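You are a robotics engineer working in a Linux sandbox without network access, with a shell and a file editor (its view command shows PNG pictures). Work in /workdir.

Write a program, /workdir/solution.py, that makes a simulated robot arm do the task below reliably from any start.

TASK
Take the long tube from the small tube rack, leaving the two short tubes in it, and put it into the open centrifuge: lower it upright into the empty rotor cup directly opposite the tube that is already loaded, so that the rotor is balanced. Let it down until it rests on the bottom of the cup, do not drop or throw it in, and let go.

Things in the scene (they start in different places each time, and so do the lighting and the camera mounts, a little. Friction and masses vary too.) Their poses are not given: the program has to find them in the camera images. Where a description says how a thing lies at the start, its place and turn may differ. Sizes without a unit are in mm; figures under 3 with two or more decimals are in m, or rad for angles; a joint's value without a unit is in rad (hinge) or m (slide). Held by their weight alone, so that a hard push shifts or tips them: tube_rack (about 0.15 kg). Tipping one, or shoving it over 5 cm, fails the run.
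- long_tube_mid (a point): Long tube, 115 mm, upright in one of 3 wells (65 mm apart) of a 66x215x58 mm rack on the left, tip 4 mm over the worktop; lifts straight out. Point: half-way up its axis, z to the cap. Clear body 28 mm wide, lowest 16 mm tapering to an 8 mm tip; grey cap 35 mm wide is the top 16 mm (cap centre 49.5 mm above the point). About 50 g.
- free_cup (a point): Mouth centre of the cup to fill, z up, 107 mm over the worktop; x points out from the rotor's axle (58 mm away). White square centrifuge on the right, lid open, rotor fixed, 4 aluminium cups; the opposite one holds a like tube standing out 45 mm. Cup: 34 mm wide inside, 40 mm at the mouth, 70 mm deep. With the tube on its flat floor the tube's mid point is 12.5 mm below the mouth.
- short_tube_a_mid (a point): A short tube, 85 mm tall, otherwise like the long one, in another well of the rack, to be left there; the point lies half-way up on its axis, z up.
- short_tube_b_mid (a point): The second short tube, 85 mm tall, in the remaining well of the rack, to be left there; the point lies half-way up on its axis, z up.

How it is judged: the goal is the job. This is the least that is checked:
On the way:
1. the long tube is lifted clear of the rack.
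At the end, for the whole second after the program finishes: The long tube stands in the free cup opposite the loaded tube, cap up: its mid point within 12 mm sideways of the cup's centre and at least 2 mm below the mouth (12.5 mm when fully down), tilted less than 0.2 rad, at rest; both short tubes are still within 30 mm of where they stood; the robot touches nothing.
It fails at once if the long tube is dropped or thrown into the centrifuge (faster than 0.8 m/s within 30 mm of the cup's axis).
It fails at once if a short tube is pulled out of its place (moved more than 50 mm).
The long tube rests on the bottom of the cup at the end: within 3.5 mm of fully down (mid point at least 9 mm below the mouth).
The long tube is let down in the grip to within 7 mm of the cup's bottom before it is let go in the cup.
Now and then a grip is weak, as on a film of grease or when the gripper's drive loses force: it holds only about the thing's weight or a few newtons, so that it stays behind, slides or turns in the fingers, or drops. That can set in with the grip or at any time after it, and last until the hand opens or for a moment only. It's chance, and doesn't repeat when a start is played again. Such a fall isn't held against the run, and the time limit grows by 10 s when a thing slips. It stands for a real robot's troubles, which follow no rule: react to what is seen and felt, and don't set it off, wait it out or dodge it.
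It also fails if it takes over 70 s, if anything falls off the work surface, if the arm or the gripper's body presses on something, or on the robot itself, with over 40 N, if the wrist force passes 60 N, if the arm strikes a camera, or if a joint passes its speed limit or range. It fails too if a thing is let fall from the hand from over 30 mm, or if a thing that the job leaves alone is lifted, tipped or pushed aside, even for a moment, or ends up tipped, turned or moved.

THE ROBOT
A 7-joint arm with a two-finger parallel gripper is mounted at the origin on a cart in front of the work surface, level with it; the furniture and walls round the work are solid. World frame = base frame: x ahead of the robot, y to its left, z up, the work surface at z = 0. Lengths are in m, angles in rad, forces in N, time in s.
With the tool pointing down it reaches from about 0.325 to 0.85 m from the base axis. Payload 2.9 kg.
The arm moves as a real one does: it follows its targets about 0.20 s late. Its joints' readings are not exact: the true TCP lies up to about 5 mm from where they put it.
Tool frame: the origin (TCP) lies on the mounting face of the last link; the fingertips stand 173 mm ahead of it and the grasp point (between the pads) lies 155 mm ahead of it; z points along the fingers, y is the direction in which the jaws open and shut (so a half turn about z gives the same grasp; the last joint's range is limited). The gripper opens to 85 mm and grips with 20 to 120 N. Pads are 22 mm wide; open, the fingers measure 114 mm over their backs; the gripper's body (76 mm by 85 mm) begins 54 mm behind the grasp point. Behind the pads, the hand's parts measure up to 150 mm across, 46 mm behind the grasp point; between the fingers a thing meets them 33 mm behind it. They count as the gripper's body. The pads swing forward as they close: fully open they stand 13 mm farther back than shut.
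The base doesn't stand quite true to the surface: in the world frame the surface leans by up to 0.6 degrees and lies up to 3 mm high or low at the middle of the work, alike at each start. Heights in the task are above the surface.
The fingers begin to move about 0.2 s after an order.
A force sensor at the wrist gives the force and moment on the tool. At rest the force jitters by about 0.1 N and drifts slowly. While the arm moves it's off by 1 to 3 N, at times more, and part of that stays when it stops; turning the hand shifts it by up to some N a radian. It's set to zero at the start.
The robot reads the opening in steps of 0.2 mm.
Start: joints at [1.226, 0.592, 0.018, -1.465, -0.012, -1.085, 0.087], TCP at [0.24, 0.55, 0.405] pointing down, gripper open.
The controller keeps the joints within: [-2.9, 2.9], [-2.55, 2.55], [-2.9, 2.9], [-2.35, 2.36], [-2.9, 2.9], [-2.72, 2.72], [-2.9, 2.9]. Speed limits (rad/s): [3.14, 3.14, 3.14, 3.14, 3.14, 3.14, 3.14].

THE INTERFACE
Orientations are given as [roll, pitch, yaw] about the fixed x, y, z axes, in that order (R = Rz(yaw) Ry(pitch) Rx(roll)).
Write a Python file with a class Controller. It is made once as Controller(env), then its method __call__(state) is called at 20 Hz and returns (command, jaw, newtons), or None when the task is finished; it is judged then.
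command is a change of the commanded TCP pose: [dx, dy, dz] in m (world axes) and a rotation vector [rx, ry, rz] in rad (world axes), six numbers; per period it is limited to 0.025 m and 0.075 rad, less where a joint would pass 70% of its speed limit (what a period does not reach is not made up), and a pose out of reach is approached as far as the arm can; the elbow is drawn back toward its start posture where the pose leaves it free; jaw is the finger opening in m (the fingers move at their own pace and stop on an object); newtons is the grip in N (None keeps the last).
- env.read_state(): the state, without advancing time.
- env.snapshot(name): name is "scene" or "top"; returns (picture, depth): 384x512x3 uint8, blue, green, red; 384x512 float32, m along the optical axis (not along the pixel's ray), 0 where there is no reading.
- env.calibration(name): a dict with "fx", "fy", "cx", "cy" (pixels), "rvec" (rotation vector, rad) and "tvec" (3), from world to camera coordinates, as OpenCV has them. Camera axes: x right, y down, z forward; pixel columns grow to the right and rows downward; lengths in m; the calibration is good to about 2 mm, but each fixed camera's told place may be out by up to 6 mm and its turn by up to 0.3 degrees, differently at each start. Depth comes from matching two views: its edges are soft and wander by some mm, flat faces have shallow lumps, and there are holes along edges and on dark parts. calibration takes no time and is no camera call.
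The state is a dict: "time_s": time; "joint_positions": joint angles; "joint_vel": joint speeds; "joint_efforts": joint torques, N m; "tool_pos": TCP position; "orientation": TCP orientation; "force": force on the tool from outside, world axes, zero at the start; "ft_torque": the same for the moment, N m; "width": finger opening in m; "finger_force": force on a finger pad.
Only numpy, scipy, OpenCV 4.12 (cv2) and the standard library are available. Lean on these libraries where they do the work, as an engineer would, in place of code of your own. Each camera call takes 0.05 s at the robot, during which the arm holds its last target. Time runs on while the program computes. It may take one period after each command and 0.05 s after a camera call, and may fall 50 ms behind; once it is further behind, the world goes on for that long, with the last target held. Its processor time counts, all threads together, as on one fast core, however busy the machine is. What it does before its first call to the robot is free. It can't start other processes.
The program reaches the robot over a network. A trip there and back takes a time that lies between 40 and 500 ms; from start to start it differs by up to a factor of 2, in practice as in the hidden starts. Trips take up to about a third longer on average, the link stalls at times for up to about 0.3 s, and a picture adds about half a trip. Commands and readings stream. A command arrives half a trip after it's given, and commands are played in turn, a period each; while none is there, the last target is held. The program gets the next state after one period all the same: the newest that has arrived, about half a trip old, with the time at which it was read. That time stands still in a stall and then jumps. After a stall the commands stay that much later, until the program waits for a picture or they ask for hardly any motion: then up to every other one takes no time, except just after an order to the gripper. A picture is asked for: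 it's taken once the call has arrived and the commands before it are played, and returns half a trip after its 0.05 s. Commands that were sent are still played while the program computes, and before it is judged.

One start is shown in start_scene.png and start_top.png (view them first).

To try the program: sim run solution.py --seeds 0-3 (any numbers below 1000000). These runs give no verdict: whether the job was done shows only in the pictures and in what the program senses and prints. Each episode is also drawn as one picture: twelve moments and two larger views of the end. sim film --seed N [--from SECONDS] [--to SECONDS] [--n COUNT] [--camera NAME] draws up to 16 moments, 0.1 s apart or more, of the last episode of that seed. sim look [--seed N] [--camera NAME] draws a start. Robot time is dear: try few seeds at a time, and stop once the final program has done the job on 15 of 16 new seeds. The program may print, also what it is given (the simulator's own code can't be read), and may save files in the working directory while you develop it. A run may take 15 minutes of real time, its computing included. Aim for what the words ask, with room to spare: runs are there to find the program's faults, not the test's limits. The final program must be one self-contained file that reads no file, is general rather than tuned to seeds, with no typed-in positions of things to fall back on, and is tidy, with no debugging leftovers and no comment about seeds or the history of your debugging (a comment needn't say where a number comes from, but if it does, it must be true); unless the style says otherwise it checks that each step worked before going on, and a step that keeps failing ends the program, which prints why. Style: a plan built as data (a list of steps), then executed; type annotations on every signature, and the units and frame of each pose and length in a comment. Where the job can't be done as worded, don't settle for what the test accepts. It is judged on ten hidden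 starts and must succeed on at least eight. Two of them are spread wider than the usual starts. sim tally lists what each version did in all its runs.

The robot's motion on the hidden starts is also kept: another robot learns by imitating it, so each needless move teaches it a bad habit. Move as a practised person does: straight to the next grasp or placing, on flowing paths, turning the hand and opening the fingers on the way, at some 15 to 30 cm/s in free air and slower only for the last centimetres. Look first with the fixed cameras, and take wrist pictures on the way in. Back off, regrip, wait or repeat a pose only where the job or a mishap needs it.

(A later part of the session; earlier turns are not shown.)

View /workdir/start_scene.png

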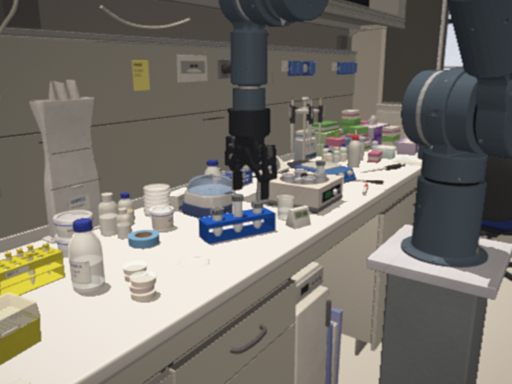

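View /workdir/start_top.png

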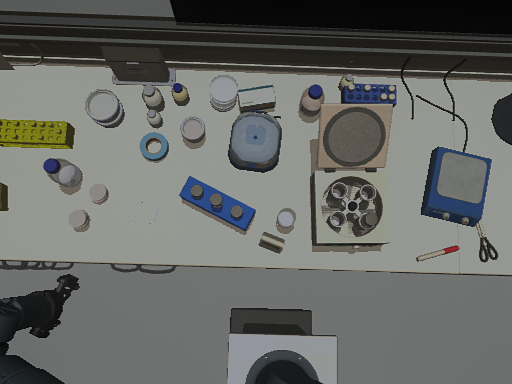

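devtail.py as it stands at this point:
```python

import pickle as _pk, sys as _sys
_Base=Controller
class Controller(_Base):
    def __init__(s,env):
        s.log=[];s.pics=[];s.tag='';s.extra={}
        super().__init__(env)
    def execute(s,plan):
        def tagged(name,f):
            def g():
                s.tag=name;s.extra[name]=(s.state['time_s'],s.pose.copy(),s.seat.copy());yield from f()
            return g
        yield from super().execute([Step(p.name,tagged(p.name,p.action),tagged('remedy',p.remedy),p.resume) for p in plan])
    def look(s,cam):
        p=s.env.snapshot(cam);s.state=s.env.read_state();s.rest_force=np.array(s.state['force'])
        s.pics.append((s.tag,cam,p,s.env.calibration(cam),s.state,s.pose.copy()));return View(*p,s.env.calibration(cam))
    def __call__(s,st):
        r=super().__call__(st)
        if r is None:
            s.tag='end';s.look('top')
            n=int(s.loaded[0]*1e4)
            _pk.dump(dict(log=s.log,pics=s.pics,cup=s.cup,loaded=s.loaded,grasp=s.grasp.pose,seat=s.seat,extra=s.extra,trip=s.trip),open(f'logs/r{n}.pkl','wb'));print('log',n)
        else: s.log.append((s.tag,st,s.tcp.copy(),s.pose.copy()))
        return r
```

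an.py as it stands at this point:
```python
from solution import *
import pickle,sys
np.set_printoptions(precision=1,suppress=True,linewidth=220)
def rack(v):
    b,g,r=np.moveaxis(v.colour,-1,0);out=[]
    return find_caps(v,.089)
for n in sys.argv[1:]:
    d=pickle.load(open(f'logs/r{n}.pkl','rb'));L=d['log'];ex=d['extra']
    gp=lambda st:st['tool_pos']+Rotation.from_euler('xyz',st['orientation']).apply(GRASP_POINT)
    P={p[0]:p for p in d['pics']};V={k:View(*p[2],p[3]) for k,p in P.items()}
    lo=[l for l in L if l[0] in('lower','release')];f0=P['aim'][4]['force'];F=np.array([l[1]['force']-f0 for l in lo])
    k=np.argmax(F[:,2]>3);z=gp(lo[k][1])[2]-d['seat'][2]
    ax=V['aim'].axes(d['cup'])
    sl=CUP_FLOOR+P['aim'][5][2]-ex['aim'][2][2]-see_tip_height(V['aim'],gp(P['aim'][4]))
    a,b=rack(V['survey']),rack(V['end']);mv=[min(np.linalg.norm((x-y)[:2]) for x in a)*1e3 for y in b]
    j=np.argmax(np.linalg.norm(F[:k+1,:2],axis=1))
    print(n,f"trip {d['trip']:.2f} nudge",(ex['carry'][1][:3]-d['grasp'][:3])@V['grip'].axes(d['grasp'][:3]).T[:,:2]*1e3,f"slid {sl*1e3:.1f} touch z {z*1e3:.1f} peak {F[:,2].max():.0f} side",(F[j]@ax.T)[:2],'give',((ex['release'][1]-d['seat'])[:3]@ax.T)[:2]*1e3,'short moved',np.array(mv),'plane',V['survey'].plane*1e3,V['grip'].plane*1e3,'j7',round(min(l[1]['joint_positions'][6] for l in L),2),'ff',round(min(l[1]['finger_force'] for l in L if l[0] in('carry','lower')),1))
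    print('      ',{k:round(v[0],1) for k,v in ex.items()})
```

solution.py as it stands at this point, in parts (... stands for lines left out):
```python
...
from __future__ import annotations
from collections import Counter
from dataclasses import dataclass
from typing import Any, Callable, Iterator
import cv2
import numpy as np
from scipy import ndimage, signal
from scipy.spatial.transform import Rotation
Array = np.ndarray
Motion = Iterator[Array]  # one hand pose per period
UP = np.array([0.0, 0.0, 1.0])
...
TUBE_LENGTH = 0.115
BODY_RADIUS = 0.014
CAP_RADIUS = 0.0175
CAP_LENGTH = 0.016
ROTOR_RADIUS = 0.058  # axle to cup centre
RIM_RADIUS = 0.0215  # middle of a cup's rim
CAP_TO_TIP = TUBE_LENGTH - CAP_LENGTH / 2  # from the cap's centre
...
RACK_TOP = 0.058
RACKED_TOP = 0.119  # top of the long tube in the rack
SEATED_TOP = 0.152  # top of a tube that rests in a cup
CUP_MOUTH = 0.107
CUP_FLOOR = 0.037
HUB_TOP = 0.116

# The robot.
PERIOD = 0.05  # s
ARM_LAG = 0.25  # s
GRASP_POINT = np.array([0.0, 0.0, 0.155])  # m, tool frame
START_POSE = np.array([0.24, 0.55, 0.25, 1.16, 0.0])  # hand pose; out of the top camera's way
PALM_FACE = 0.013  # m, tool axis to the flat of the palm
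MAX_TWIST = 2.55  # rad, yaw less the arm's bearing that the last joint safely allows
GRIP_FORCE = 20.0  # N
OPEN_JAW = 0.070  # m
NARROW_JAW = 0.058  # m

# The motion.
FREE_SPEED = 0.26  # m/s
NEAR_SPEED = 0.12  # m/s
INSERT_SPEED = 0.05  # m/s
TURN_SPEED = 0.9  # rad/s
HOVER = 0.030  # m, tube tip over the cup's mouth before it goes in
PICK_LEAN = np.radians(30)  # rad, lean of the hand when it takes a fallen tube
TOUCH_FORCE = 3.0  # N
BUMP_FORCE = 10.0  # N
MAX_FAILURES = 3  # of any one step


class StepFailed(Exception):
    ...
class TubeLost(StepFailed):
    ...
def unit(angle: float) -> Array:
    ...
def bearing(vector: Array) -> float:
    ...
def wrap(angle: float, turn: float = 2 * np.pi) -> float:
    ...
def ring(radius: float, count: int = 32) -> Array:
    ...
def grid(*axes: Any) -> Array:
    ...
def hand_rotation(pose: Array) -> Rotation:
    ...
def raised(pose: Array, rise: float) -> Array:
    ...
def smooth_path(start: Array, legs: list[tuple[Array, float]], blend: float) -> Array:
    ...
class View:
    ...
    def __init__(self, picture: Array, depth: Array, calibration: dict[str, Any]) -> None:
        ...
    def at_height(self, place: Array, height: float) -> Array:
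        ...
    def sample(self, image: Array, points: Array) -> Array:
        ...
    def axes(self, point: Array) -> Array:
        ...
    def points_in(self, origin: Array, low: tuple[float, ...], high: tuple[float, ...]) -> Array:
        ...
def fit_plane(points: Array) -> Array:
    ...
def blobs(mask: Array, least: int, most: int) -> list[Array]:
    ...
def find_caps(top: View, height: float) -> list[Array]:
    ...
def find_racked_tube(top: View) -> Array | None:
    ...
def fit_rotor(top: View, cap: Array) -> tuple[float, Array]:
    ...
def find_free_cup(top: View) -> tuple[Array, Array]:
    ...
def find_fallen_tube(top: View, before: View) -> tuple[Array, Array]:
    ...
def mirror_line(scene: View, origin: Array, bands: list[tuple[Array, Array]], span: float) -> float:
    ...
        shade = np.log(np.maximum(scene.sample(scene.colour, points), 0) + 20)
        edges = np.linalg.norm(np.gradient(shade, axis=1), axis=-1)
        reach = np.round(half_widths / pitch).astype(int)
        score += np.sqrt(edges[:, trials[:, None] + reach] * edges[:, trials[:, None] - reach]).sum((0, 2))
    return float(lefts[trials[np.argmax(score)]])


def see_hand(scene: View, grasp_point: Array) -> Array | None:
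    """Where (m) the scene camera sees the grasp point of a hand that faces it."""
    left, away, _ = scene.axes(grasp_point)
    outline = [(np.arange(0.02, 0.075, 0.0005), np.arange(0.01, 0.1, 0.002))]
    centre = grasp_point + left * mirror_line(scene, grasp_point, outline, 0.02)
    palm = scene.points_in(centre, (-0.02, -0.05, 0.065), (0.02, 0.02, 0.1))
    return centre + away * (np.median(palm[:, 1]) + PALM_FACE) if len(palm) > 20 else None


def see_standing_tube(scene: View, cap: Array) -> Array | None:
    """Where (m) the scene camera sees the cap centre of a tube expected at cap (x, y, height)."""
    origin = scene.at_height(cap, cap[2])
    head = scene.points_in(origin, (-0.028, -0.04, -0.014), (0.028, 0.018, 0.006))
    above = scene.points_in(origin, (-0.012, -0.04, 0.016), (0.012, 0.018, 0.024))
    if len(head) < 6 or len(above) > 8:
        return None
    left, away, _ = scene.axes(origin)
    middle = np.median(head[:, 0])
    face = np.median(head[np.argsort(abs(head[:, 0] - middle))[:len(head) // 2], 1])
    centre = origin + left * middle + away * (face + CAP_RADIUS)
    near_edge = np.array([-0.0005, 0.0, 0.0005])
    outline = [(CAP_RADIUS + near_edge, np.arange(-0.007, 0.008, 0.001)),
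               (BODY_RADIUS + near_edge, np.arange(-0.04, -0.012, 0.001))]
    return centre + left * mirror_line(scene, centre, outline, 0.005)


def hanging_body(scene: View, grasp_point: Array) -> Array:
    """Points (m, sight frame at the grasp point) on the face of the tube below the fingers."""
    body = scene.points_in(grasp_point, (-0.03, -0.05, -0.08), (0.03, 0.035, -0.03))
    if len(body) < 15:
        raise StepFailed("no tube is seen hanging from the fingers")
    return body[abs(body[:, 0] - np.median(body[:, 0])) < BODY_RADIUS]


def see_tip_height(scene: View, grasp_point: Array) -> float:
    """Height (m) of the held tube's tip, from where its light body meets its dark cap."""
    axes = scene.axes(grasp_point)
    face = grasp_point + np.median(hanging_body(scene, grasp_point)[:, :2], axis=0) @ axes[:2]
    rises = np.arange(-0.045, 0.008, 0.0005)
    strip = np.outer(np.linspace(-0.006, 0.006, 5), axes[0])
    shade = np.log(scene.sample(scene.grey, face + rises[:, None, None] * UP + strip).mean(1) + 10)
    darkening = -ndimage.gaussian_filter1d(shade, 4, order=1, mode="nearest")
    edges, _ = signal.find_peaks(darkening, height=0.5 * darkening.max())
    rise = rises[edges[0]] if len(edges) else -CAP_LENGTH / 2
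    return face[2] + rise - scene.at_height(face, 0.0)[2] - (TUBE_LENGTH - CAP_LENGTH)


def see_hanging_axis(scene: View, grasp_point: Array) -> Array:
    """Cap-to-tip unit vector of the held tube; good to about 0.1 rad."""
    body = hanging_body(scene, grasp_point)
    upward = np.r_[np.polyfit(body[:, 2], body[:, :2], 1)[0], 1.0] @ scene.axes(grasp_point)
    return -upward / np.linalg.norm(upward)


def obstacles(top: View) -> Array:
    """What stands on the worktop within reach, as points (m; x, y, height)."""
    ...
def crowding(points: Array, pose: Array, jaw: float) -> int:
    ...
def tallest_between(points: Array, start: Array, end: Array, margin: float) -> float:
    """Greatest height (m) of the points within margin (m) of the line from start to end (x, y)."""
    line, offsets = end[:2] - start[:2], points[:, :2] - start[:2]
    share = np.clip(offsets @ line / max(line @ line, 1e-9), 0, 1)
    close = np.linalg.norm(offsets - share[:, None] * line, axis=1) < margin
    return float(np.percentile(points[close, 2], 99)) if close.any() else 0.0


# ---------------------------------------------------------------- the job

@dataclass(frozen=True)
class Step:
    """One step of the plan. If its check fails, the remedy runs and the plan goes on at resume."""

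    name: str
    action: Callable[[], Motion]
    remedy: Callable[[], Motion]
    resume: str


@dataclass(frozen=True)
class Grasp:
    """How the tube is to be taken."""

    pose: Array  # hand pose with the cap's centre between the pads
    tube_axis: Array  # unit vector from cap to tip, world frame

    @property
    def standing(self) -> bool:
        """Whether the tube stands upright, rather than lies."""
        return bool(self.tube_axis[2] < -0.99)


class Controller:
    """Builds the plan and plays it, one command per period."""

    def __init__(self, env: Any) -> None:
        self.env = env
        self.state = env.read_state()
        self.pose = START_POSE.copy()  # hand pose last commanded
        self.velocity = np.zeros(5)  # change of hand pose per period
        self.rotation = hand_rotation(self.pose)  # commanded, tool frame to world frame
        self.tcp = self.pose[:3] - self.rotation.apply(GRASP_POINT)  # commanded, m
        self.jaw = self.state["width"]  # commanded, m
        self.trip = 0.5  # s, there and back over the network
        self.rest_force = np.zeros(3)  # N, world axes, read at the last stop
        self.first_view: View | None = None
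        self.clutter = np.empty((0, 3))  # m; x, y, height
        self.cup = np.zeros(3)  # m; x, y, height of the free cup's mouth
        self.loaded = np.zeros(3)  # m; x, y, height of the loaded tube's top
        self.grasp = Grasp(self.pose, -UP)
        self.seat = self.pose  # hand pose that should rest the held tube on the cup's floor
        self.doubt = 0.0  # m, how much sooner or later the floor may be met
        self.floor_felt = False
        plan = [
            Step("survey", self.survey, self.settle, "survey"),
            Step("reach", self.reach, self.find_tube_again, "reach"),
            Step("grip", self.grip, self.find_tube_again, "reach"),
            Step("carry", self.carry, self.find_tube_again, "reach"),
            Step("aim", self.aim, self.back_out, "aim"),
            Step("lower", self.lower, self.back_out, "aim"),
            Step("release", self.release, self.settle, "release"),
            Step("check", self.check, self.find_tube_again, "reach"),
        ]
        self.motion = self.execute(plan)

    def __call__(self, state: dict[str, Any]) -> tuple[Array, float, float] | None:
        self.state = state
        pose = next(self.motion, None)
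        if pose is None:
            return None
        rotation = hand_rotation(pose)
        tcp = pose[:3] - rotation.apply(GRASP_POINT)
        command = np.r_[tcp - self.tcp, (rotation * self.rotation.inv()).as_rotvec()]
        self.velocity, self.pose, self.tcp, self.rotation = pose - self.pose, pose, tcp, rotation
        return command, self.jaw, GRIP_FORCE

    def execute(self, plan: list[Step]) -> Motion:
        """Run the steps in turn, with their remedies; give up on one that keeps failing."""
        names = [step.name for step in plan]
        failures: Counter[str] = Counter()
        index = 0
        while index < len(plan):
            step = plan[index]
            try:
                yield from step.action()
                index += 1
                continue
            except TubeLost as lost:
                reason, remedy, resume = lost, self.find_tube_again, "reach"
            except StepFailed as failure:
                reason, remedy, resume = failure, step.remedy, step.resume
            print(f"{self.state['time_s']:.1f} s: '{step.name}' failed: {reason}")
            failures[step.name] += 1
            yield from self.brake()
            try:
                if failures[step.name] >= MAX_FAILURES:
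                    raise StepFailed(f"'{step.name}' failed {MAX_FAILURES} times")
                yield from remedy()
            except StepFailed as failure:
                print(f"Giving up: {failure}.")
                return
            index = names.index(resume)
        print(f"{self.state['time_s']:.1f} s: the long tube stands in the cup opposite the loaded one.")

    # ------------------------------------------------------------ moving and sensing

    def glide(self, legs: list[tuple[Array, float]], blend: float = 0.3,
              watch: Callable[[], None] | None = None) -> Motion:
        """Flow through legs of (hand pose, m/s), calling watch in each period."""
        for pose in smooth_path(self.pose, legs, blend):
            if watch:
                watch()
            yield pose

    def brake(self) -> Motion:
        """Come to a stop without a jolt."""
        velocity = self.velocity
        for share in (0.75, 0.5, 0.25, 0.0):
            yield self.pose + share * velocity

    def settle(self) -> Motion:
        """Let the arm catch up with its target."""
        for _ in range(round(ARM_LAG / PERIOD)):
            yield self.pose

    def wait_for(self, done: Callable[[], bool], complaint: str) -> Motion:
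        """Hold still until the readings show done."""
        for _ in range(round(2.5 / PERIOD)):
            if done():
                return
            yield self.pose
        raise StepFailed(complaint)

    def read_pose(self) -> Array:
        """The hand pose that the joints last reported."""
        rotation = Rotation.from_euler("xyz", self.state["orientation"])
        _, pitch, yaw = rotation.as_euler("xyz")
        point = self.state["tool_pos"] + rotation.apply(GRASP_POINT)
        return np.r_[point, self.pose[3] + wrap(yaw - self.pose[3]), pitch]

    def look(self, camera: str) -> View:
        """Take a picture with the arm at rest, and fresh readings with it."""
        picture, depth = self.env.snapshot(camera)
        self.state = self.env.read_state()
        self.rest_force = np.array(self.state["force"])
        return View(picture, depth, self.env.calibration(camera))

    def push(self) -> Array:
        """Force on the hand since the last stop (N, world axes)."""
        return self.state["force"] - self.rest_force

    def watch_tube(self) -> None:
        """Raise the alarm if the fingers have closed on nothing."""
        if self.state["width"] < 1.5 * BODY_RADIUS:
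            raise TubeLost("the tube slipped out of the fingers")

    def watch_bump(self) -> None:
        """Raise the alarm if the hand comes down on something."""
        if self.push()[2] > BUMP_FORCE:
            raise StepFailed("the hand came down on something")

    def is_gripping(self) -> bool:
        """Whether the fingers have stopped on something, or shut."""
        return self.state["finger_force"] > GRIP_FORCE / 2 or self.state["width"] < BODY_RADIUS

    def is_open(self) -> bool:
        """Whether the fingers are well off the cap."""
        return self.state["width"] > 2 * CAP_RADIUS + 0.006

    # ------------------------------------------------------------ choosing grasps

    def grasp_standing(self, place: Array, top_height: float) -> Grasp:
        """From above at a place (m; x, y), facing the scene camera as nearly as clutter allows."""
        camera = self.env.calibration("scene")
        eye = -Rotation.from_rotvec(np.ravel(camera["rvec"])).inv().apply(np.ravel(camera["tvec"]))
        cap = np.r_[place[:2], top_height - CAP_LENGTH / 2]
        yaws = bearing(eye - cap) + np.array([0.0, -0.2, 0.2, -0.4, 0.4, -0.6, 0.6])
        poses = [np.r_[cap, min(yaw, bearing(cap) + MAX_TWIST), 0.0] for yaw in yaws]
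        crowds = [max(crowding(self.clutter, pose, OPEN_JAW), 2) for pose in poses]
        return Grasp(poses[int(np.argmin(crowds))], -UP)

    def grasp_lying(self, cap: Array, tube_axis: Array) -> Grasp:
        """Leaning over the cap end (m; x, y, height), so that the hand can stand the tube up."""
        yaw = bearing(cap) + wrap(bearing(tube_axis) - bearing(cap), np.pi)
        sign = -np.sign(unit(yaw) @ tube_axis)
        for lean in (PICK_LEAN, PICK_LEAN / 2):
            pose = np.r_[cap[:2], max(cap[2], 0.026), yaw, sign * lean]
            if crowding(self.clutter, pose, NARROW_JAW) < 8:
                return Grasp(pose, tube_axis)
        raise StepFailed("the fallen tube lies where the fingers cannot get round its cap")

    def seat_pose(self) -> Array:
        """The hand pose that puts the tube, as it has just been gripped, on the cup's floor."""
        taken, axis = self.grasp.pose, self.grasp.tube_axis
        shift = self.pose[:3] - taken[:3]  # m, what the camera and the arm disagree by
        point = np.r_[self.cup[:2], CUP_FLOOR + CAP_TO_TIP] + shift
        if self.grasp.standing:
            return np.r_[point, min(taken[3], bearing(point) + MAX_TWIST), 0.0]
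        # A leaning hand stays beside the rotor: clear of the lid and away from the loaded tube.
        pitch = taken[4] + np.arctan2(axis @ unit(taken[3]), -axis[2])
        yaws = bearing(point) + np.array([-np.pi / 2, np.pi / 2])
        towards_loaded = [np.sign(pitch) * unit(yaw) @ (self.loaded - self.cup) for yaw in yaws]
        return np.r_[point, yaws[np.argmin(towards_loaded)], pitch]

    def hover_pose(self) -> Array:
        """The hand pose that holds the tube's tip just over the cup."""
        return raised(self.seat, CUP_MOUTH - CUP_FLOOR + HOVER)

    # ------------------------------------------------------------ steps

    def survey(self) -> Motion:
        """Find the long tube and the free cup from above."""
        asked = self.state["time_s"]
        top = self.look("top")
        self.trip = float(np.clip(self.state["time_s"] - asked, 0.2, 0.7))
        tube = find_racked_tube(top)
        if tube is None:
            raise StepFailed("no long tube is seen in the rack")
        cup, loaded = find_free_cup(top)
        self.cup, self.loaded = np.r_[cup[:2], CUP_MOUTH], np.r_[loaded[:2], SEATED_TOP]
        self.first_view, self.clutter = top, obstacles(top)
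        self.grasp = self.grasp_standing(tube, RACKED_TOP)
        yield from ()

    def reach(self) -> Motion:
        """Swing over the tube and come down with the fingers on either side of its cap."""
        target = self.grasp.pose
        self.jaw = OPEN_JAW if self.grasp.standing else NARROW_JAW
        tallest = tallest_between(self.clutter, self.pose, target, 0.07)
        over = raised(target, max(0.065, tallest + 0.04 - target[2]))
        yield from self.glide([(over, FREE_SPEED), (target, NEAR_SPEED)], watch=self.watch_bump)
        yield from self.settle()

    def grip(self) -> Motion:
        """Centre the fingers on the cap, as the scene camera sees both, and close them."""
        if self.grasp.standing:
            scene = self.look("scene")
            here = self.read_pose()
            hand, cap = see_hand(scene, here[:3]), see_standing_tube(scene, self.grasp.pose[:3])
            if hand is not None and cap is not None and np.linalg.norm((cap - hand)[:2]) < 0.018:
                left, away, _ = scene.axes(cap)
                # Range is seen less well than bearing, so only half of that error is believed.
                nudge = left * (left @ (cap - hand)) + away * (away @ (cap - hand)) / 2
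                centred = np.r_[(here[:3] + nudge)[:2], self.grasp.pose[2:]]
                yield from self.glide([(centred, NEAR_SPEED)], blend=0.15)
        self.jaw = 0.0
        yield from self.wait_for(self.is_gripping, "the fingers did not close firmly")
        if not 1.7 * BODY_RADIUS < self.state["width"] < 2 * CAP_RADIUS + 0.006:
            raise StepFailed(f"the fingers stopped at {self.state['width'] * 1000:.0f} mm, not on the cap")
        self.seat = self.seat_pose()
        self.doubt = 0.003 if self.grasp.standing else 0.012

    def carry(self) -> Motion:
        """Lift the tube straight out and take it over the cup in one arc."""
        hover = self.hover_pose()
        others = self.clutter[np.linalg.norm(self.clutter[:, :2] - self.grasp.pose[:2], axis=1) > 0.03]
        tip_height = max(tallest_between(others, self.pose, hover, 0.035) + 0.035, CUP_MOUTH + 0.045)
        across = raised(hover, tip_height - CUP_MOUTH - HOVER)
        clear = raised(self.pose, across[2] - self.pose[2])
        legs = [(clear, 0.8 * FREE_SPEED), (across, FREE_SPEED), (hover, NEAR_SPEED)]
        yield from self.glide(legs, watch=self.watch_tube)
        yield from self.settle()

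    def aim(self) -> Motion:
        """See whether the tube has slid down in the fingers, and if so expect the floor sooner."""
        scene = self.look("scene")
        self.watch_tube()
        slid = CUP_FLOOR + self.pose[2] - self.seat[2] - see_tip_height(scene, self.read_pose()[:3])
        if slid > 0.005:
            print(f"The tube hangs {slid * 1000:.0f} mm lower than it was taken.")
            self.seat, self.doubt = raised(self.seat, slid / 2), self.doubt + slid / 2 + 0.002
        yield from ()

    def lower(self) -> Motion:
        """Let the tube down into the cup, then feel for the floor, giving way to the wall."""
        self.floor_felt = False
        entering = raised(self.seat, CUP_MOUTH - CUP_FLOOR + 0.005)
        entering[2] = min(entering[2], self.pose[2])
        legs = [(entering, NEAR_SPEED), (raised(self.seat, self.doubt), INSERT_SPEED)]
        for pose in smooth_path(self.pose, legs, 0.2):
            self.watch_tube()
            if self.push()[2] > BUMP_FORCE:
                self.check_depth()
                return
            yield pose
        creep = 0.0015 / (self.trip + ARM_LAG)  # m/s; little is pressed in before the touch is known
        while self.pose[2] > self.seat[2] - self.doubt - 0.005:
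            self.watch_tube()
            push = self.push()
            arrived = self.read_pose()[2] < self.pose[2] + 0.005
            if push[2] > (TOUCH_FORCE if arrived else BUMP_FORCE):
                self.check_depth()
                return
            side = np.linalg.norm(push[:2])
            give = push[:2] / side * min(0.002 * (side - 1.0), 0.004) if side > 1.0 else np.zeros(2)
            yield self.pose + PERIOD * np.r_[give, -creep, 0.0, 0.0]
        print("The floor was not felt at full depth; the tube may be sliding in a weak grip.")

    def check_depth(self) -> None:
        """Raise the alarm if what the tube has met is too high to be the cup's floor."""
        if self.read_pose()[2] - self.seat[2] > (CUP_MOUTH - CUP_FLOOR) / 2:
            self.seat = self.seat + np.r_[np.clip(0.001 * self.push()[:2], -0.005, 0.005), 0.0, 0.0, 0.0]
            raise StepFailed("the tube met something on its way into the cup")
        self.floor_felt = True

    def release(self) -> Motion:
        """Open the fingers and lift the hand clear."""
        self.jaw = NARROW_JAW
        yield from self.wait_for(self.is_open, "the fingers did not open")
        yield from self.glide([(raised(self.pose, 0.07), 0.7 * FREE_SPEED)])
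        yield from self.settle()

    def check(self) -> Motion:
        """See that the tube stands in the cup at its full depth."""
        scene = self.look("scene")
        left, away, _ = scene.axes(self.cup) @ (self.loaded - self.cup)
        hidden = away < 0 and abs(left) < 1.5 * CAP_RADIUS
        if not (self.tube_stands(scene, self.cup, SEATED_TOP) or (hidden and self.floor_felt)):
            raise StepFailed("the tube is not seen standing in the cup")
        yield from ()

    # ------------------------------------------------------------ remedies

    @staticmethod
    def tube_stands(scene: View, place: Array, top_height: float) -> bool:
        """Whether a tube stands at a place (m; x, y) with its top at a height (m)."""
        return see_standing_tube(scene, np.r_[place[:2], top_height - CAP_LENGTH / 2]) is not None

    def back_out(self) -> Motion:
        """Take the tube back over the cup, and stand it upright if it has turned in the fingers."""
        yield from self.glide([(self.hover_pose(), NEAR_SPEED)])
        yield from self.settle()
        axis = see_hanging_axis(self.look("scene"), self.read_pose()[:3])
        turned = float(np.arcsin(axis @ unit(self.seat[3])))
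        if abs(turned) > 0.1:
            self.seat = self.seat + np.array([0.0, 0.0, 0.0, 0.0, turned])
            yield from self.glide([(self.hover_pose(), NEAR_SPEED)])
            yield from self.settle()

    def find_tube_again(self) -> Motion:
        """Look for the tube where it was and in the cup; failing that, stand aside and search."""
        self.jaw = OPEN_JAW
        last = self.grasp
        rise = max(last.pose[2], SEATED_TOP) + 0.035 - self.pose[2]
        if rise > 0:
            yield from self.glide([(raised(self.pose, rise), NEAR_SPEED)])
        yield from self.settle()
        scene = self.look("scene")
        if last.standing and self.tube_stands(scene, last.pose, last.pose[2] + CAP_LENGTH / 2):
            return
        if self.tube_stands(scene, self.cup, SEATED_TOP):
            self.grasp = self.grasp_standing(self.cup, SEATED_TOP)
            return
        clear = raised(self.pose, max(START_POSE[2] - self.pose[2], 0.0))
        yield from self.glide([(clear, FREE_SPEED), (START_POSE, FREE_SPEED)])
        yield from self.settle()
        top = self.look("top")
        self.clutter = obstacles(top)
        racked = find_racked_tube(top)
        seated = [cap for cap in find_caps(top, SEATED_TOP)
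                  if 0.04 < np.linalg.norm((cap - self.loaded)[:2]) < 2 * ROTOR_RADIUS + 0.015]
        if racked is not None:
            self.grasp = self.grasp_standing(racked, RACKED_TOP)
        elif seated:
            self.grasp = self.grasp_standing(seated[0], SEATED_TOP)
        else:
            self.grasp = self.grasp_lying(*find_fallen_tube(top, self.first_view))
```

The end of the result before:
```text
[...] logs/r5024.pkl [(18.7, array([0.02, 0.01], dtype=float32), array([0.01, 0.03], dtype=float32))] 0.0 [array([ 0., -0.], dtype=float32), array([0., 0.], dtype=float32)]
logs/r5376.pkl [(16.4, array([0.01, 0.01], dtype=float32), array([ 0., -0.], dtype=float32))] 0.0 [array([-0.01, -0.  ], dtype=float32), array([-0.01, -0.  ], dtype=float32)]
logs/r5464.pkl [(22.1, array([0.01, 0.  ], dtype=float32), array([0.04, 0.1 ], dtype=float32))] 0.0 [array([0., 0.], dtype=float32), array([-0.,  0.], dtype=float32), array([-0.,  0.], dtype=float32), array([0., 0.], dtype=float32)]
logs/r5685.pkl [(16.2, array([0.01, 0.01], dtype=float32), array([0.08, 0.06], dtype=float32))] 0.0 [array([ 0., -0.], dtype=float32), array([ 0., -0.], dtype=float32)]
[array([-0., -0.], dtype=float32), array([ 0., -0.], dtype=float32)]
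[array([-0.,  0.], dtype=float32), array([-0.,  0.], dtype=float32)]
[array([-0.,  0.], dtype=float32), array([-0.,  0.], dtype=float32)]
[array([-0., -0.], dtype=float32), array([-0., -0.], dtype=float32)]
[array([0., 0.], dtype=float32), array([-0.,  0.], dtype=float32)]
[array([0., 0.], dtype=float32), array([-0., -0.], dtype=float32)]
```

```bash
cd /workdir; cat > an4.py <<'E'
from solution import *
import pickle,sys
cols=[]
for f in sys.argv[1:]:
    d=pickle.load(open(f'logs/{f}.pkl','rb'))
    T=[p for p in d['pics'] if p[1]=='top'];v=View(*T[0][2],T[0][3]);c=find_racked_tube(v)
    sh=[x for x in find_caps(v,.089) if np.linalg.norm(x-c)<.14];c=v.at_height(np.mean(sh+[c],0),.058)
    P=c+grid(np.linspace(.1,-.1,260),np.linspace(.13,-.13,338),[0.]).reshape(260,338,3)
    a,b=v.sample(T[0][2][0],P),v.sample(T[-1][2][0],P)
    cols.append(np.vstack([a,b,np.clip(128+a.astype(int)-b,0,255).astype('u1')]))
cv2.imwrite('a.png',np.hstack(cols))
E
python3 an4.py r5376 r4624 r5685 r4517 e2019
```

View /workdir/a.png

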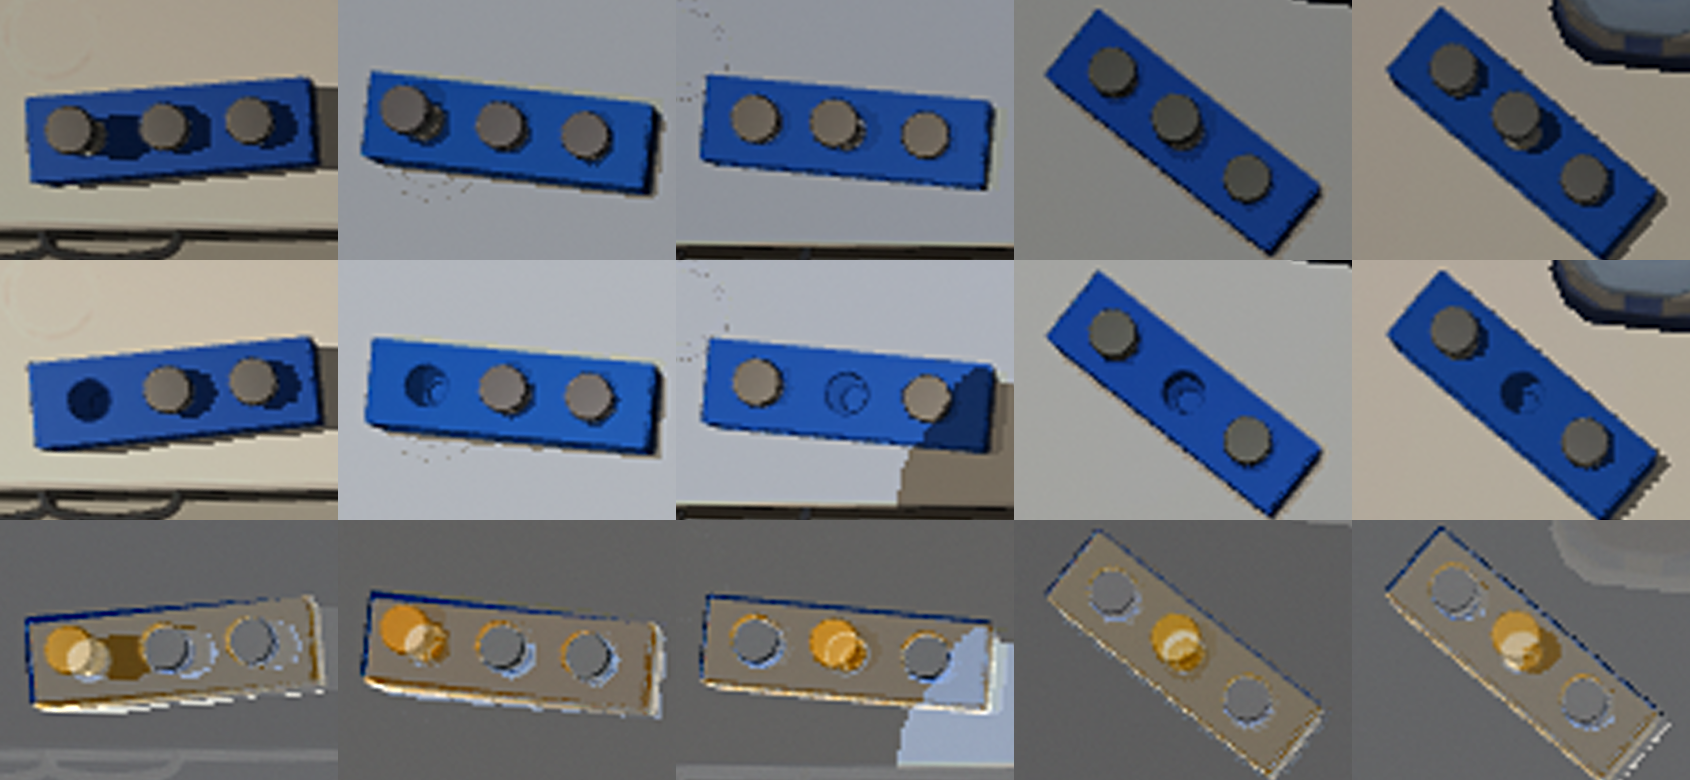

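```bash
cd /workdir; cat > an5.py <<'E'
from solution import *
import pickle,sys
np.set_printoptions(precision=1,suppress=True,linewidth=220)
for f in sys.argv[1:]:
    d=pickle.load(open(f'logs/{f}.pkl','rb'));L=d['log'];print(f)
    i=[k for k,l in enumerate(L) if l[0]=='carry'][0];p=L[i-1][3];A=np.array([unit(bearing(p)),unit(bearing(p)+np.pi/2),UP]);f0=L[i-8][1]['force'];m0=L[i-8][1]['ft_torque']
    for l in L[i-4:i+22]:
        st=l[1];g=st['tool_pos']+Rotation.from_euler('xyz',st['orientation']).apply(GRASP_POINT)
        dm=st['ft_torque']-m0
        print(round(st['time_s'],2),A@(g-p[:3])*1e3,A@(st['force']-f0),(A@np.cross(UP,dm))[:2]/.22,round(st['width']*1e3,1),round(st['finger_force'],1))
E
python3 an5.py r5376 r4624 r4517
```

```text
r5376
5.42 [ 1.4 -0.1 -0.4] [-0.2  0.5  0.7] [-0.1 -0. ] 61.9 0.0
5.45 [ 1.4 -0.1 -0.4] [-0.1 -0.   0.6] [-0.1 -0.1] 56.9 0.0
5.52 [ 1.2 -0.1 -0.3] [-0.3  0.3  0.9] [-0.1 -0. ] 47.0 0.0
5.57 [ 1.  -0.1 -0.3] [-0.1  0.2  0.6] [-0.1 -0.1] 39.4 0.0
5.62 [ 1.1 -0.2 -0.1] [-0.   0.1  1.8] [-0.1 -0.1] 34.3 20.1
5.67 [ 0.8 -0.2 -0.1] [-0.3 -0.2  0.3] [-0.  -0.1] 34.3 20.1
5.7 [ 0.8 -0.2 -0.1] [ 0.1 -0.1  1.5] [ 0.1 -0.1] 34.3 20.1
5.73 [ 0.7 -0.2 -0.1] [ 0.2 -0.1  0.3] [ 0.1 -0. ] 34.3 20.0
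5.81 [ 0.4 -0.1 -0.1] [-0.   0.1  0.1] [-0.1 -0. ] 34.3 20.0
5.86 [ 0.3 -0.2  0. ] [-0.6 -0.1  0.2] [-0.1 -0.1] 34.3 20.0
5.92 [ 0.2 -0.2  0.1] [-0.2  0.1  0.3] [-0.1 -0.1] 34.3 20.0
5.93 [ 0.1 -0.2  0.1] [-0.3  0.1  0.1] [-0.1 -0. ] 34.3 20.0
6.02 [-0.1 -0.2  0.2] [-0.2  0.2  0.1] [-0.1 -0.1] 34.3 20.0
6.07 [-0.2 -0.2  0.2] [-0.1  0.3  0.4] [-0.1 -0.1] 34.3 20.0
6.12 [-0.3 -0.2  0.3] [-0.2  0.2  0.1] [-0.1 -0.1] 34.3 20.0
6.15 [-0.4 -0.2  0.3] [0.1 0.3 0.1] [-0.1 -0. ] 34.3 20.0
6.18 [-0.4 -0.2  0.3] [0.  0.3 0.2] [-0.1 -0.1] 34.3 20.0
6.27 [-2.8 -0.3  0.8] [-0.7 -1.  -1.1] [0.4 0.2] 34.3 20.1
6.32 [-4.9 -0.3  3.4] [-0.6  0.4 -2. ] [-0.1  0.1] 34.3 20.1
6.37 [-4.9 -0.4  9.7] [ 0.7  1.7 -1.6] [-0.2 -0. ] 34.3 20.1
6.42 [-3.5 -0.5 18.8] [-0.6  0.1 -1.3] [-0.1 -0.1] 34.3 20.1
6.47 [-2.  -0.5 29.2] [1.9 0.5 0.6] [ 0. -0.] 34.3 20.1
6.49 [-1.4 -0.5 34.5] [ 1.  -0.3  0.7] [-0.2  0. ] 34.3 20.1
6.53 [-1.  -0.5 41.4] [ 0.5 -1.9 -1. ] [ 0.  -0.1] 34.3 20.1
6.6 [-0.7 -0.5 57. ] [-1.7 -0.9 -0.7] [-0.1 -0.1] 34.3 20.1
6.67 [-0.6 -0.5 70.7] [-1.6  0.1 -1.5] [-0.1 -0. ] 34.3 20.1
r4624
6.07 [ 2.2  0.8 -0.8] [ 0.3 -0.2 -0.8] [-0.1  0. ] 64.2 0.0
6.12 [ 1.9  0.5 -0.7] [ 0.3  0.  -0.7] [0. 0.] 56.9 0.0
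6.15 [ 1.4  0.2 -0.6] [ 0.3 -0.3 -1.1] [-0.2  0. ] 52.1 0.0
6.2 [ 1.  -0.3 -0.5] [ 0.6 -0.1 -0.2] [-0.1 -0. ] 44.4 0.0
6.27 [ 0.9 -0.7 -0.3] [0.4 0.3 3.8] [-0.4  0.3] 34.4 13.6
6.32 [ 0.8 -1.  -0.2] [-0.1 -0.2 -0.5] [-0.1  0. ] 34.3 20.1
6.37 [ 0.7 -1.2 -0.2] [ 0.1 -0.4  0.9] [ 0.3 -0.1] 34.3 20.2
6.42 [ 0.5 -0.9 -0.2] [ 0.  -0.8 -0.4] [ 0.  -0.1] 34.3 20.1
6.47 [ 0.5 -0.4 -0.2] [ 0.  -0.4  0. ] [ 0.3 -0.2] 34.3 20.2
6.53 [ 0.4 -0.3 -0.2] [ 0.3 -0.6  0.1] [ 0.2 -0.3] 34.3 20.2
6.57 [ 0.4 -0.3 -0.2] [ 0.4 -0.3  0.3] [ 0.3 -0.3] 34.3 20.2
6.62 [ 0.3 -0.2 -0.3] [ 0.4 -0.3  0.3] [ 0.3 -0.3] 34.3 20.2
6.66 [ 0.3 -0.2 -0.2] [ 0.3 -0.4  0.4] [ 0.3 -0.2] 34.3 20.2
6.71 [ 0.3 -0.2 -0.2] [ 0.2 -0.5  0.6] [ 0.3 -0.3] 34.3 20.2
6.76 [ 0.2 -0.2 -0.3] [ 0.5 -0.3  0.1] [ 0.3 -0.2] 34.3 20.2
6.83 [-0.  -0.1 -0.2] [ 0.4 -0.4 -0.5] [ 0.1 -0.1] 34.3 20.1
6.88 [-0.4 -0.1 -0.2] [ 0.5 -0.4 -1.3] [ 0. -0.] 34.3 20.1
6.92 [-0.7 -0.   0. ] [ 0.5 -0.3 -0.7] [0. 0.] 34.3 20.1
6.97 [-1.2 -0.1  0.4] [ 1.2 -0.8 -1. ] [ 0.5 -0.1] 34.3 20.1
7.01 [-1.9 -0.1  0.9] [ 1.6 -0.6 -1.1] [0.6 0.1] 34.3 20.1
7.06 [-3.4 -0.   2.2] [ 0.4 -0.2 -2.1] [0.7 0.2] 34.3 20.1
7.11 [-4.5 -0.1  6.4] [-0.3  0.3 -4.1] [0.2 0.2] 34.3 20.1
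7.15 [-4.3 -0.4 13. ] [-0.6 -1.4 -2.9] [-0.1  0. ] 34.3 20.1
7.2 [-3.1 -0.7 23.2] [-0.7  0.1 -2. ] [-0.  0.] 34.3 20.1
7.28 [-1.1 -1.2 40.6] [ 0.6 -0.1  0.2] [0.1 0.1] 34.3 20.1
7.32 [-0.5 -1.5 50.1] [ 1.6 -1.8  1.3] [0.1 0.1] 34.3 20.1
r4517
6.17 [-2.   0.4 -1.4] [ 0.1  0.5 -0.4] [ 0. -0.] 65.4 0.0
6.22 [-2.1  0.2 -1.5] [ 0.   0.4 -0.1] [-0.  -0.1] 58.3 0.0
6.28 [-2.2  0.1 -1.5] [0.1 0.5 0.1] [-0.1  0. ] 50.7 0.0
6.33 [-1.5 -0.1 -1.3] [-0.1  0.4 -0. ] [0. 0.] 42.0 0.0
6.38 [-0.6 -0.2 -0.9] [-0.4  0.3  2.9] [0.1 0.1] 34.4 13.9
6.45 [ 0.  -0.4 -0.6] [ 0.5  0.3 -0.5] [ 0.1 -0.1] 34.3 20.3
6.49 [ 0.1 -0.5 -0.6] [ 0.1  0.5 -0.4] [-0. -0.] 34.3 20.3
6.54 [ 0.2 -0.6 -0.6] [ 0.2  0.2 -0.8] [ 0. -0.] 34.3 20.3
6.59 [ 0.3 -0.8 -0.6] [ 0.2  0.1 -0.7] [-0. -0.] 34.3 20.3
6.65 [ 0.4 -0.9 -0.5] [ 0.6  0.1 -0.2] [ 0. -0.] 34.3 20.3
6.7 [ 0.5 -1.1 -0.5] [ 0.1  0.1 -0.3] [-0. -0.] 34.3 20.3
6.74 [ 0.6 -1.2 -0.4] [-0.  -0.3 -0.6] [ 0.  -0.1] 34.3 20.3
6.79 [ 0.7 -1.  -0.4] [-0.1 -0.1 -0.5] [-0.  -0.1] 34.3 20.3
6.83 [ 0.7 -0.5 -0.4] [ 0.2 -0.  -0.9] [-0.  0.] 34.3 20.3
6.88 [ 0.8 -0.2 -0.4] [ 0.2  0.  -0.7] [0. 0.] 34.3 20.3
6.94 [ 0.9 -0.1 -0.3] [ 0.  -0.1 -0.5] [-0. -0.] 34.3 20.3
6.97 [ 1.  -0.1 -0.2] [-0.1  0.1 -0. ] [-0.1 -0. ] 34.3 20.3
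7.03 [ 1.3 -0.1 -0. ] [ 0.1  0.2 -0.4] [-0.  -0.1] 34.3 20.3
7.09 [ 0.6 -0.1  0.3] [ 0.3  0.4 -1. ] [ 0.2 -0. ] 34.3 20.3
7.15 [-1.6 -0.2  1. ] [-0.5  0.  -1. ] [ 0.1 -0. ] 34.3 20.3
7.2 [-3.  -0.2  3.4] [-0.1  0.  -2.4] [0.5 0. ] 34.3 20.3
7.23 [-3.4 -0.2  6.9] [-0.9  0.4 -1.5] [ 0.5 -0. ] 34.3 20.3
7.28 [-2.9 -0.3 14.8] [ 0.9 -0.1 -0.6] [ 0.  -0.1] 34.3 20.3
7.33 [-2.  -0.4 24.6] [ 1.4  0.3 -1.9] [ 0.  -0.1] 34.3 20.3
7.37 [-1.2 -0.4 31.7] [ 1.2  0.8 -1.3] [ 0.1 -0.1] 34.3 20.3
7.42 [-0.3 -0.4 42.4] [-0.8 -0.  -1.3] [ 0.1 -0.1] 34.3 20.3
```

```bash
cd /workdir; python3 - <<'E'
s=open('solution.py').read()
def rep(a,b):
    global s
    assert s.count(a)==1,(s.count(a),a)
    s=s.replace(a,b)
def between(a,b,new):
    global s
    i=s.index(a);j=s.index(b,i) if b else len(s);s=s[:i]+new+s[j:]
rep("ARM_LAG = 0.25  # s\n","ARM_LAG = 0.25  # s\nSETTLE_TIME = 0.35  # s\nLIFT_DIP = 0.002  # m, how far the hand strays toward the base as it starts to rise\n")
rep("INSERT_SPEED = 0.05  # m/s\n","INSERT_SPEED = 0.05  # m/s\nEASE_SPEED = 0.03  # m/s\n")
rep('''        self.floor_felt = False
        plan''','''        self.floor_felt = False
        self.gripped = False  # whether the last grasp did get hold of the tube
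        self.planes: dict[str, Array] = {}  # the worktop as each camera sees it; see fit_plane
        plan''')
rep('Step("grip", self.grip, self.find_tube_again, "reach")','Step("grip", self.grip, self.let_go, "grip")')
between('    def settle(','    def read_pose(','''    def settle(self) -> Motion:
        """Let the arm catch up with its target."""
        for _ in range(round(SETTLE_TIME / PERIOD)):
            yield self.pose

    def make_good(self) -> Motion:
        """After a wide turn of the wrist, make up any motion that the joints' limits cut short."""
        target = self.pose
        for _ in range(MAX_FAILURES):
            yield from self.settle()
            for _ in range(round(self.trip / PERIOD)):
                yield self.pose
            yield from self.wait_for(self.is_still, 2.0, "the arm did not come to rest")
            here, rotation = self.read_pose(), Rotation.from_euler("xyz", self.state["orientation"])
            askew = (rotation * hand_rotation(target).inv()).magnitude()
            if np.linalg.norm(here[:3] - target[:3]) < 0.005 and askew < 0.03:
                return
            self.pose, self.tcp, self.rotation = here, np.array(self.state["tool_pos"]), rotation
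            yield from self.glide([(target, NEAR_SPEED)])
        raise StepFailed("the arm cannot reach the pose")

    def wait_for(self, done: Callable[[], bool], patience: float, complaint: str) -> Motion:
        """Hold still until the readings show done, for at most patience (s) of them."""
        deadline = self.state["time_s"] + patience
        while not done():
            if self.state["time_s"] > deadline:
                raise StepFailed(complaint)
            yield self.pose

''')
rep('''        return View(picture, depth, self.env.calibration(camera))
''','''        view = View(picture, depth, self.env.calibration(camera))
        self.planes[camera] = view.plane
        return view
''')
between('    def is_gripping(','    def is_open(','''    def is_still(self) -> bool:
        """Whether the joints are at rest."""
        return bool(np.abs(self.state["joint_vel"]).max() < 0.02)

    def is_firm(self) -> bool:
        """Whether the fingers press as hard as they should, or have shut on nothing."""
        return self.state["finger_force"] > GRIP_FORCE / 2 or self.state["width"] < BODY_RADIUS

    def is_closed(self) -> bool:
        """Whether the fingers have come in to the cap."""
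        return not self.is_open() or self.is_firm()

''')
rep('''        point = np.r_[self.cup[:2], CUP_FLOOR + CAP_TO_TIP] + shift
''','''        lean = np.mean(list(self.planes.values()), axis=0)[:2] @ (self.cup - taken[:3])[:2]
        point = np.r_[self.cup[:2], CUP_FLOOR + CAP_TO_TIP + lean] + shift
''')
rep('''    def hover_pose(''','''    def taken_in_cup(self) -> bool:
        """Whether the grasp is on a tube that has already slipped into the free cup."""
        return self.grasp.standing and bool(np.linalg.norm((self.grasp.pose[:3] - self.cup)[:2]) < CAP_RADIUS)

    def hover_pose(''')
between('    def reach(','    def lower(','''    def reach(self) -> Motion:
        """Swing over the tube and come down with the fingers on either side of its cap."""
        target = self.grasp.pose
        self.jaw = OPEN_JAW if self.grasp.standing else NARROW_JAW
        tallest = tallest_between(self.clutter, self.pose, target, 0.07)
        over = raised(target, max(0.06, tallest + 0.04 - target[2]))
        if self.grasp.standing:
            yield from self.glide([(over, FREE_SPEED), (target, NEAR_SPEED)], watch=self.watch_bump)
        else:
            yield from self.glide([(over, FREE_SPEED)])
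            yield from self.make_good()
            self.rest_force = np.array(self.state["force"])
            legs = [(raised(target, 0.02), NEAR_SPEED), (target, EASE_SPEED)]
            yield from self.glide(legs, watch=self.watch_bump)
        yield from self.settle()

    def grip(self) -> Motion:
        """Centre the fingers on the cap, as the scene camera sees both, and close them."""
        if self.grasp.standing:
            scene = self.look("scene")
            here = self.read_pose()
            hand, cap = see_hand(scene, here[:3]), see_standing_tube(scene, self.grasp.pose[:3])
            if hand is not None and cap is not None and np.linalg.norm((cap - hand)[:2]) < 0.02:
                left, away, _ = scene.axes(cap)
                # Range is seen less well than bearing, so only half of that error is believed.
                nudge = left * (left @ (cap - hand)) + away * (away @ (cap - hand)) / 2
                centred = np.r_[(here[:3] + nudge)[:2], self.grasp.pose[2:]]
                if np.linalg.norm(centred - self.pose) > 0.0015:
                    yield from self.glide([(centred, NEAR_SPEED)], blend=0.15)
        self.jaw = 0.0
        yield from self.wait_for(self.is_closed, 2.5, "the fingers did not close")
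        yield from self.wait_for(self.is_firm, 0.5, "the grip is weak")
        if not 1.7 * BODY_RADIUS < self.state["width"] < 2 * CAP_RADIUS + 0.006:
            raise TubeLost(f"the fingers stopped at {self.state['width'] * 1000:.0f} mm, not on the cap")
        self.gripped = True
        self.seat = self.seat_pose()
        self.doubt = 0.003 if self.grasp.standing else 0.012

    def carry(self) -> Motion:
        """Ease the tube straight up and take it over the cup in one arc."""
        if self.taken_in_cup():
            return
        hover = self.hover_pose()
        others = self.clutter[np.linalg.norm(self.clutter[:, :2] - self.grasp.pose[:2], axis=1) > 0.03]
        tip_height = max(tallest_between(others, self.pose, hover, 0.035) + 0.035, CUP_MOUTH + 0.045)
        across = raised(hover, tip_height - CUP_MOUTH - HOVER)
        eased = raised(self.pose, 0.01) + np.r_[LIFT_DIP * unit(bearing(self.pose)), 0.0, 0.0]
        clear = raised(self.pose, across[2] - self.pose[2])
        legs = [(eased, EASE_SPEED), (clear, 0.8 * FREE_SPEED), (across, FREE_SPEED), (hover, NEAR_SPEED)]
        yield from self.glide(legs, watch=self.watch_tube)
        yield from self.settle() if self.grasp.standing else self.make_good()

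    def aim(self) -> Motion:
        """See whether the tube has slid down in the fingers, and if so expect the floor sooner."""
        if self.taken_in_cup():
            return
        scene = self.look("scene")
        self.watch_tube()
        here = self.read_pose()
        tip_height = see_tip_height(scene, here[:3]) if self.grasp.standing else None
        slid = 0.0 if tip_height is None else CUP_FLOOR + here[2] - self.seat[2] - tip_height
        if slid > 0.004:
            print(f"The tube hangs {slid * 1000:.0f} mm lower than it was taken.")
            self.seat, self.doubt = raised(self.seat, slid / 2), self.doubt + slid / 2 + 0.001
        yield from ()

''')
between('    def release(',None,'''    def release(self) -> Motion:
        """Open the fingers and lift the hand clear."""
        yield from self.let_go()
        yield from self.glide([(raised(self.pose, 0.07), 0.7 * FREE_SPEED)])
        yield from self.settle()

    def check(self) -> Motion:
        """See that the tube stands in the cup; from above, if the scene camera cannot tell."""
        scene = self.look("scene")
        left, away, _ = scene.axes(self.cup) @ (self.loaded - self.cup)
        hidden = away < 0 and abs(left) < 1.5 * CAP_RADIUS
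        if tube_stands(scene, self.cup, SEATED_TOP) or (hidden and self.floor_felt):
            return
        yield from self.stand_aside()
        caps = find_caps(self.look("top"), SEATED_TOP)
        if not any(np.linalg.norm((cap - self.cup)[:2]) < 0.012 for cap in caps):
            raise StepFailed("the tube is not seen standing in the cup")

    # ------------------------------------------------------------ remedies

    def let_go(self) -> Motion:
        """Open the fingers where they are."""
        self.jaw = NARROW_JAW
        yield from self.wait_for(self.is_open, 2.5, "the fingers did not open")

    def stand_aside(self) -> Motion:
        """Take the arm out of the top camera's view."""
        clear = raised(self.pose, max(START_POSE[2] - self.pose[2], 0.0))
        yield from self.glide([(clear, FREE_SPEED), (START_POSE, FREE_SPEED)])
        yield from self.settle()

    def back_out(self) -> Motion:
        """Take the tube back over the cup, and stand it upright if it has turned in the fingers."""
        yield from self.glide([(self.hover_pose(), NEAR_SPEED)])
        yield from self.settle()
        axis = see_hanging_axis(self.look("scene"), self.read_pose()[:3])
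        turned = 0.0 if axis is None else float(np.arcsin(axis @ unit(self.seat[3])))
        if abs(turned) > 0.1:
            self.seat = self.seat + np.array([0.0, 0.0, 0.0, 0.0, turned])
            yield from self.glide([(self.hover_pose(), NEAR_SPEED)])
            yield from self.settle()

    def find_tube_again(self) -> Motion:
        """Look for a slipped tube where it was and in the cup; failing that, search from above."""
        self.jaw = OPEN_JAW
        last, slipped, self.gripped = self.grasp, self.gripped, False
        if slipped:
            rise = SEATED_TOP + 0.035 - self.pose[2]
            if rise > 0:
                yield from self.glide([(raised(self.pose, rise), NEAR_SPEED)])
            yield from self.settle()
            scene = self.look("scene")
            if last.standing and tube_stands(scene, last.pose, last.pose[2] + CAP_LENGTH / 2):
                return
            if tube_stands(scene, self.cup, SEATED_TOP):
                self.grasp = self.grasp_standing(self.cup, SEATED_TOP)
                return
        yield from self.stand_aside()
        top = self.look("top")
        self.clutter = obstacles(top)
        racked = find_racked_tube(top)
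        seated = [cap for cap in find_caps(top, SEATED_TOP)
                  if 0.04 < np.linalg.norm((cap - self.loaded)[:2]) < 2 * ROTOR_RADIUS + 0.015]
        if racked is not None:
            self.grasp = self.grasp_standing(racked, RACKED_TOP)
        elif seated:
            self.grasp = self.grasp_standing(seated[0], SEATED_TOP)
        else:
            self.grasp = self.grasp_lying(*find_fallen_tube(top, self.first_view))
''')
rep('''def hanging_body(scene: View, grasp_point: Array) -> Array:''','''def tube_stands(scene: View, place: Array, top_height: float) -> bool:
    """Whether a tube stands at a place (m; x, y) with its top at a height (m)."""
    return see_standing_tube(scene, np.r_[place[:2], top_height - CAP_LENGTH / 2]) is not None


def hanging_body(scene: View, grasp_point: Array) -> Array | None:''')
rep('''        raise StepFailed("no tube is seen hanging from the fingers")
''','''        return None
''')
rep('''def see_tip_height(scene: View, grasp_point: Array) -> float:''','''def see_tip_height(scene: View, grasp_point: Array) -> float | None:''')
rep('''    axes = scene.axes(grasp_point)
    face = grasp_point + np.median(hanging_body(scene, grasp_point)[:, :2], axis=0) @ axes[:2]
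''','''    axes, body = scene.axes(grasp_point), hanging_body(scene, grasp_point)
    if body is None:
        return None
    face = grasp_point + np.median(body[:, :2], axis=0) @ axes[:2]
''')
rep('''    rise = rises[edges[0]] if len(edges) else -CAP_LENGTH / 2
    return face[2] + rise - ''','''    if len(edges) == 0:
        return None
    return face[2] + rises[edges[0]] - ''')
rep('''grasp_point: Array) -> Array:
    """Cap-to-tip unit vector of the held tube; good to about 0.1 rad."""
    body = hanging_body(scene, grasp_point)
''','''grasp_point: Array) -> Array | None:
    """Rough cap-to-tip unit vector of the held tube, world frame."""
    body = hanging_body(scene, grasp_point)
    if body is None:
        return None
''')
open('solution.py','w').write(s)
t=open('devtail.py').read()
t=t.replace("s.pose.copy()));return View(*p,s.env.calibration(cam))","s.pose.copy()));v=View(*p,s.env.calibration(cam));s.planes[cam]=v.plane;return v")
t=t.replace("            s.tag='end';s.look('top')\n","            s.tag='end';s.look('top');s.look('scene') if 0 else 0\n")
open('devtail.py','w').write(t)
E
cat > droptail.py <<'E'

_Dev=Controller
class Controller(_Dev):
    n=0
    def __call__(s,st):
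        r=super().__call__(st)
        if r is not None and s.tag=='carry' and s.n<6 and (s.n or (s.pose[2]>.2 and s.pose[1]<s.grasp.pose[1]-DROP_AT)):
            s.n+=1; return r[0],.045,r[2]
        return r
DROP_AT=0.13
E
sed -i "s/P\['aim'\]\[5\]\[2\]-ex/gp(P['aim'][4])[2]-ex/" an.py
cat solution.py devtail.py droptail.py > drop.py; sim run drop.py --seeds 2-5
```

```text
seed 2: ran (37.13 s, 0.23 s of it while the program computed)
  peaks (forces smoothed over 0.04 s; joint_speed as a share of its limit): {'wrist_N': 2.64, 'joint_speed': 0.37}
  printed:
    6.8 s: 'carry' failed: the tube slipped out of the fingers
    16.6 s: 'reach' failed: the arm did not come to rest
    25.7 s: 'reach' failed: the arm did not come to rest
    34.9 s: 'reach' failed: the arm did not come to rest
    Giving up: 'reach' failed 3 times.
    log 5376
seed 3: ran (17.07 s, 0.24 s of it while the program computed)
  peaks (forces smoothed over 0.04 s; joint_speed as a share of its limit): {'wrist_N': 2.98, 'joint_speed': 0.36}
  printed:
    8.6 s: 'carry' failed: the tube slipped out of the fingers
    Giving up: the fallen tube lies where the fingers cannot get round its cap.
    log 5024
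seed 4: ran (43.12 s, 0.23 s of it while the program computed)
  peaks (forces smoothed over 0.04 s; joint_speed as a share of its limit): {'wrist_N': 2.6, 'joint_speed': 0.46}
  printed:
    8.1 s: 'carry' failed: the tube slipped out of the fingers
    19.6 s: 'reach' failed: the arm did not come to rest
    30.1 s: 'reach' failed: the arm did not come to rest
    40.7 s: 'reach' failed: the arm did not come to rest
    Giving up: 'reach' failed 3 times.
    log 4624
seed 5: ran (14.59 s, 0.2 s of it while the program computed)
  peaks (forces smoothed over 0.04 s; joint_speed as a share of its limit): {'wrist_N': 1.94, 'joint_speed': 0.38}
  printed:
    7.5 s: 'carry' failed: the tube slipped out of the fingers
    Giving up: the fallen tube lies where the fingers cannot get round its cap.
    log 5685
seed 2 drawn, picture: /workdir/pics/film_20_2.png
seed 3 drawn, picture: /workdir/pics/film_20_3.png
seed 4 drawn, picture: /workdir/pics/film_20_4.png
seed 5 drawn, picture: /workdir/pics/film_20_5.png
4 run
```

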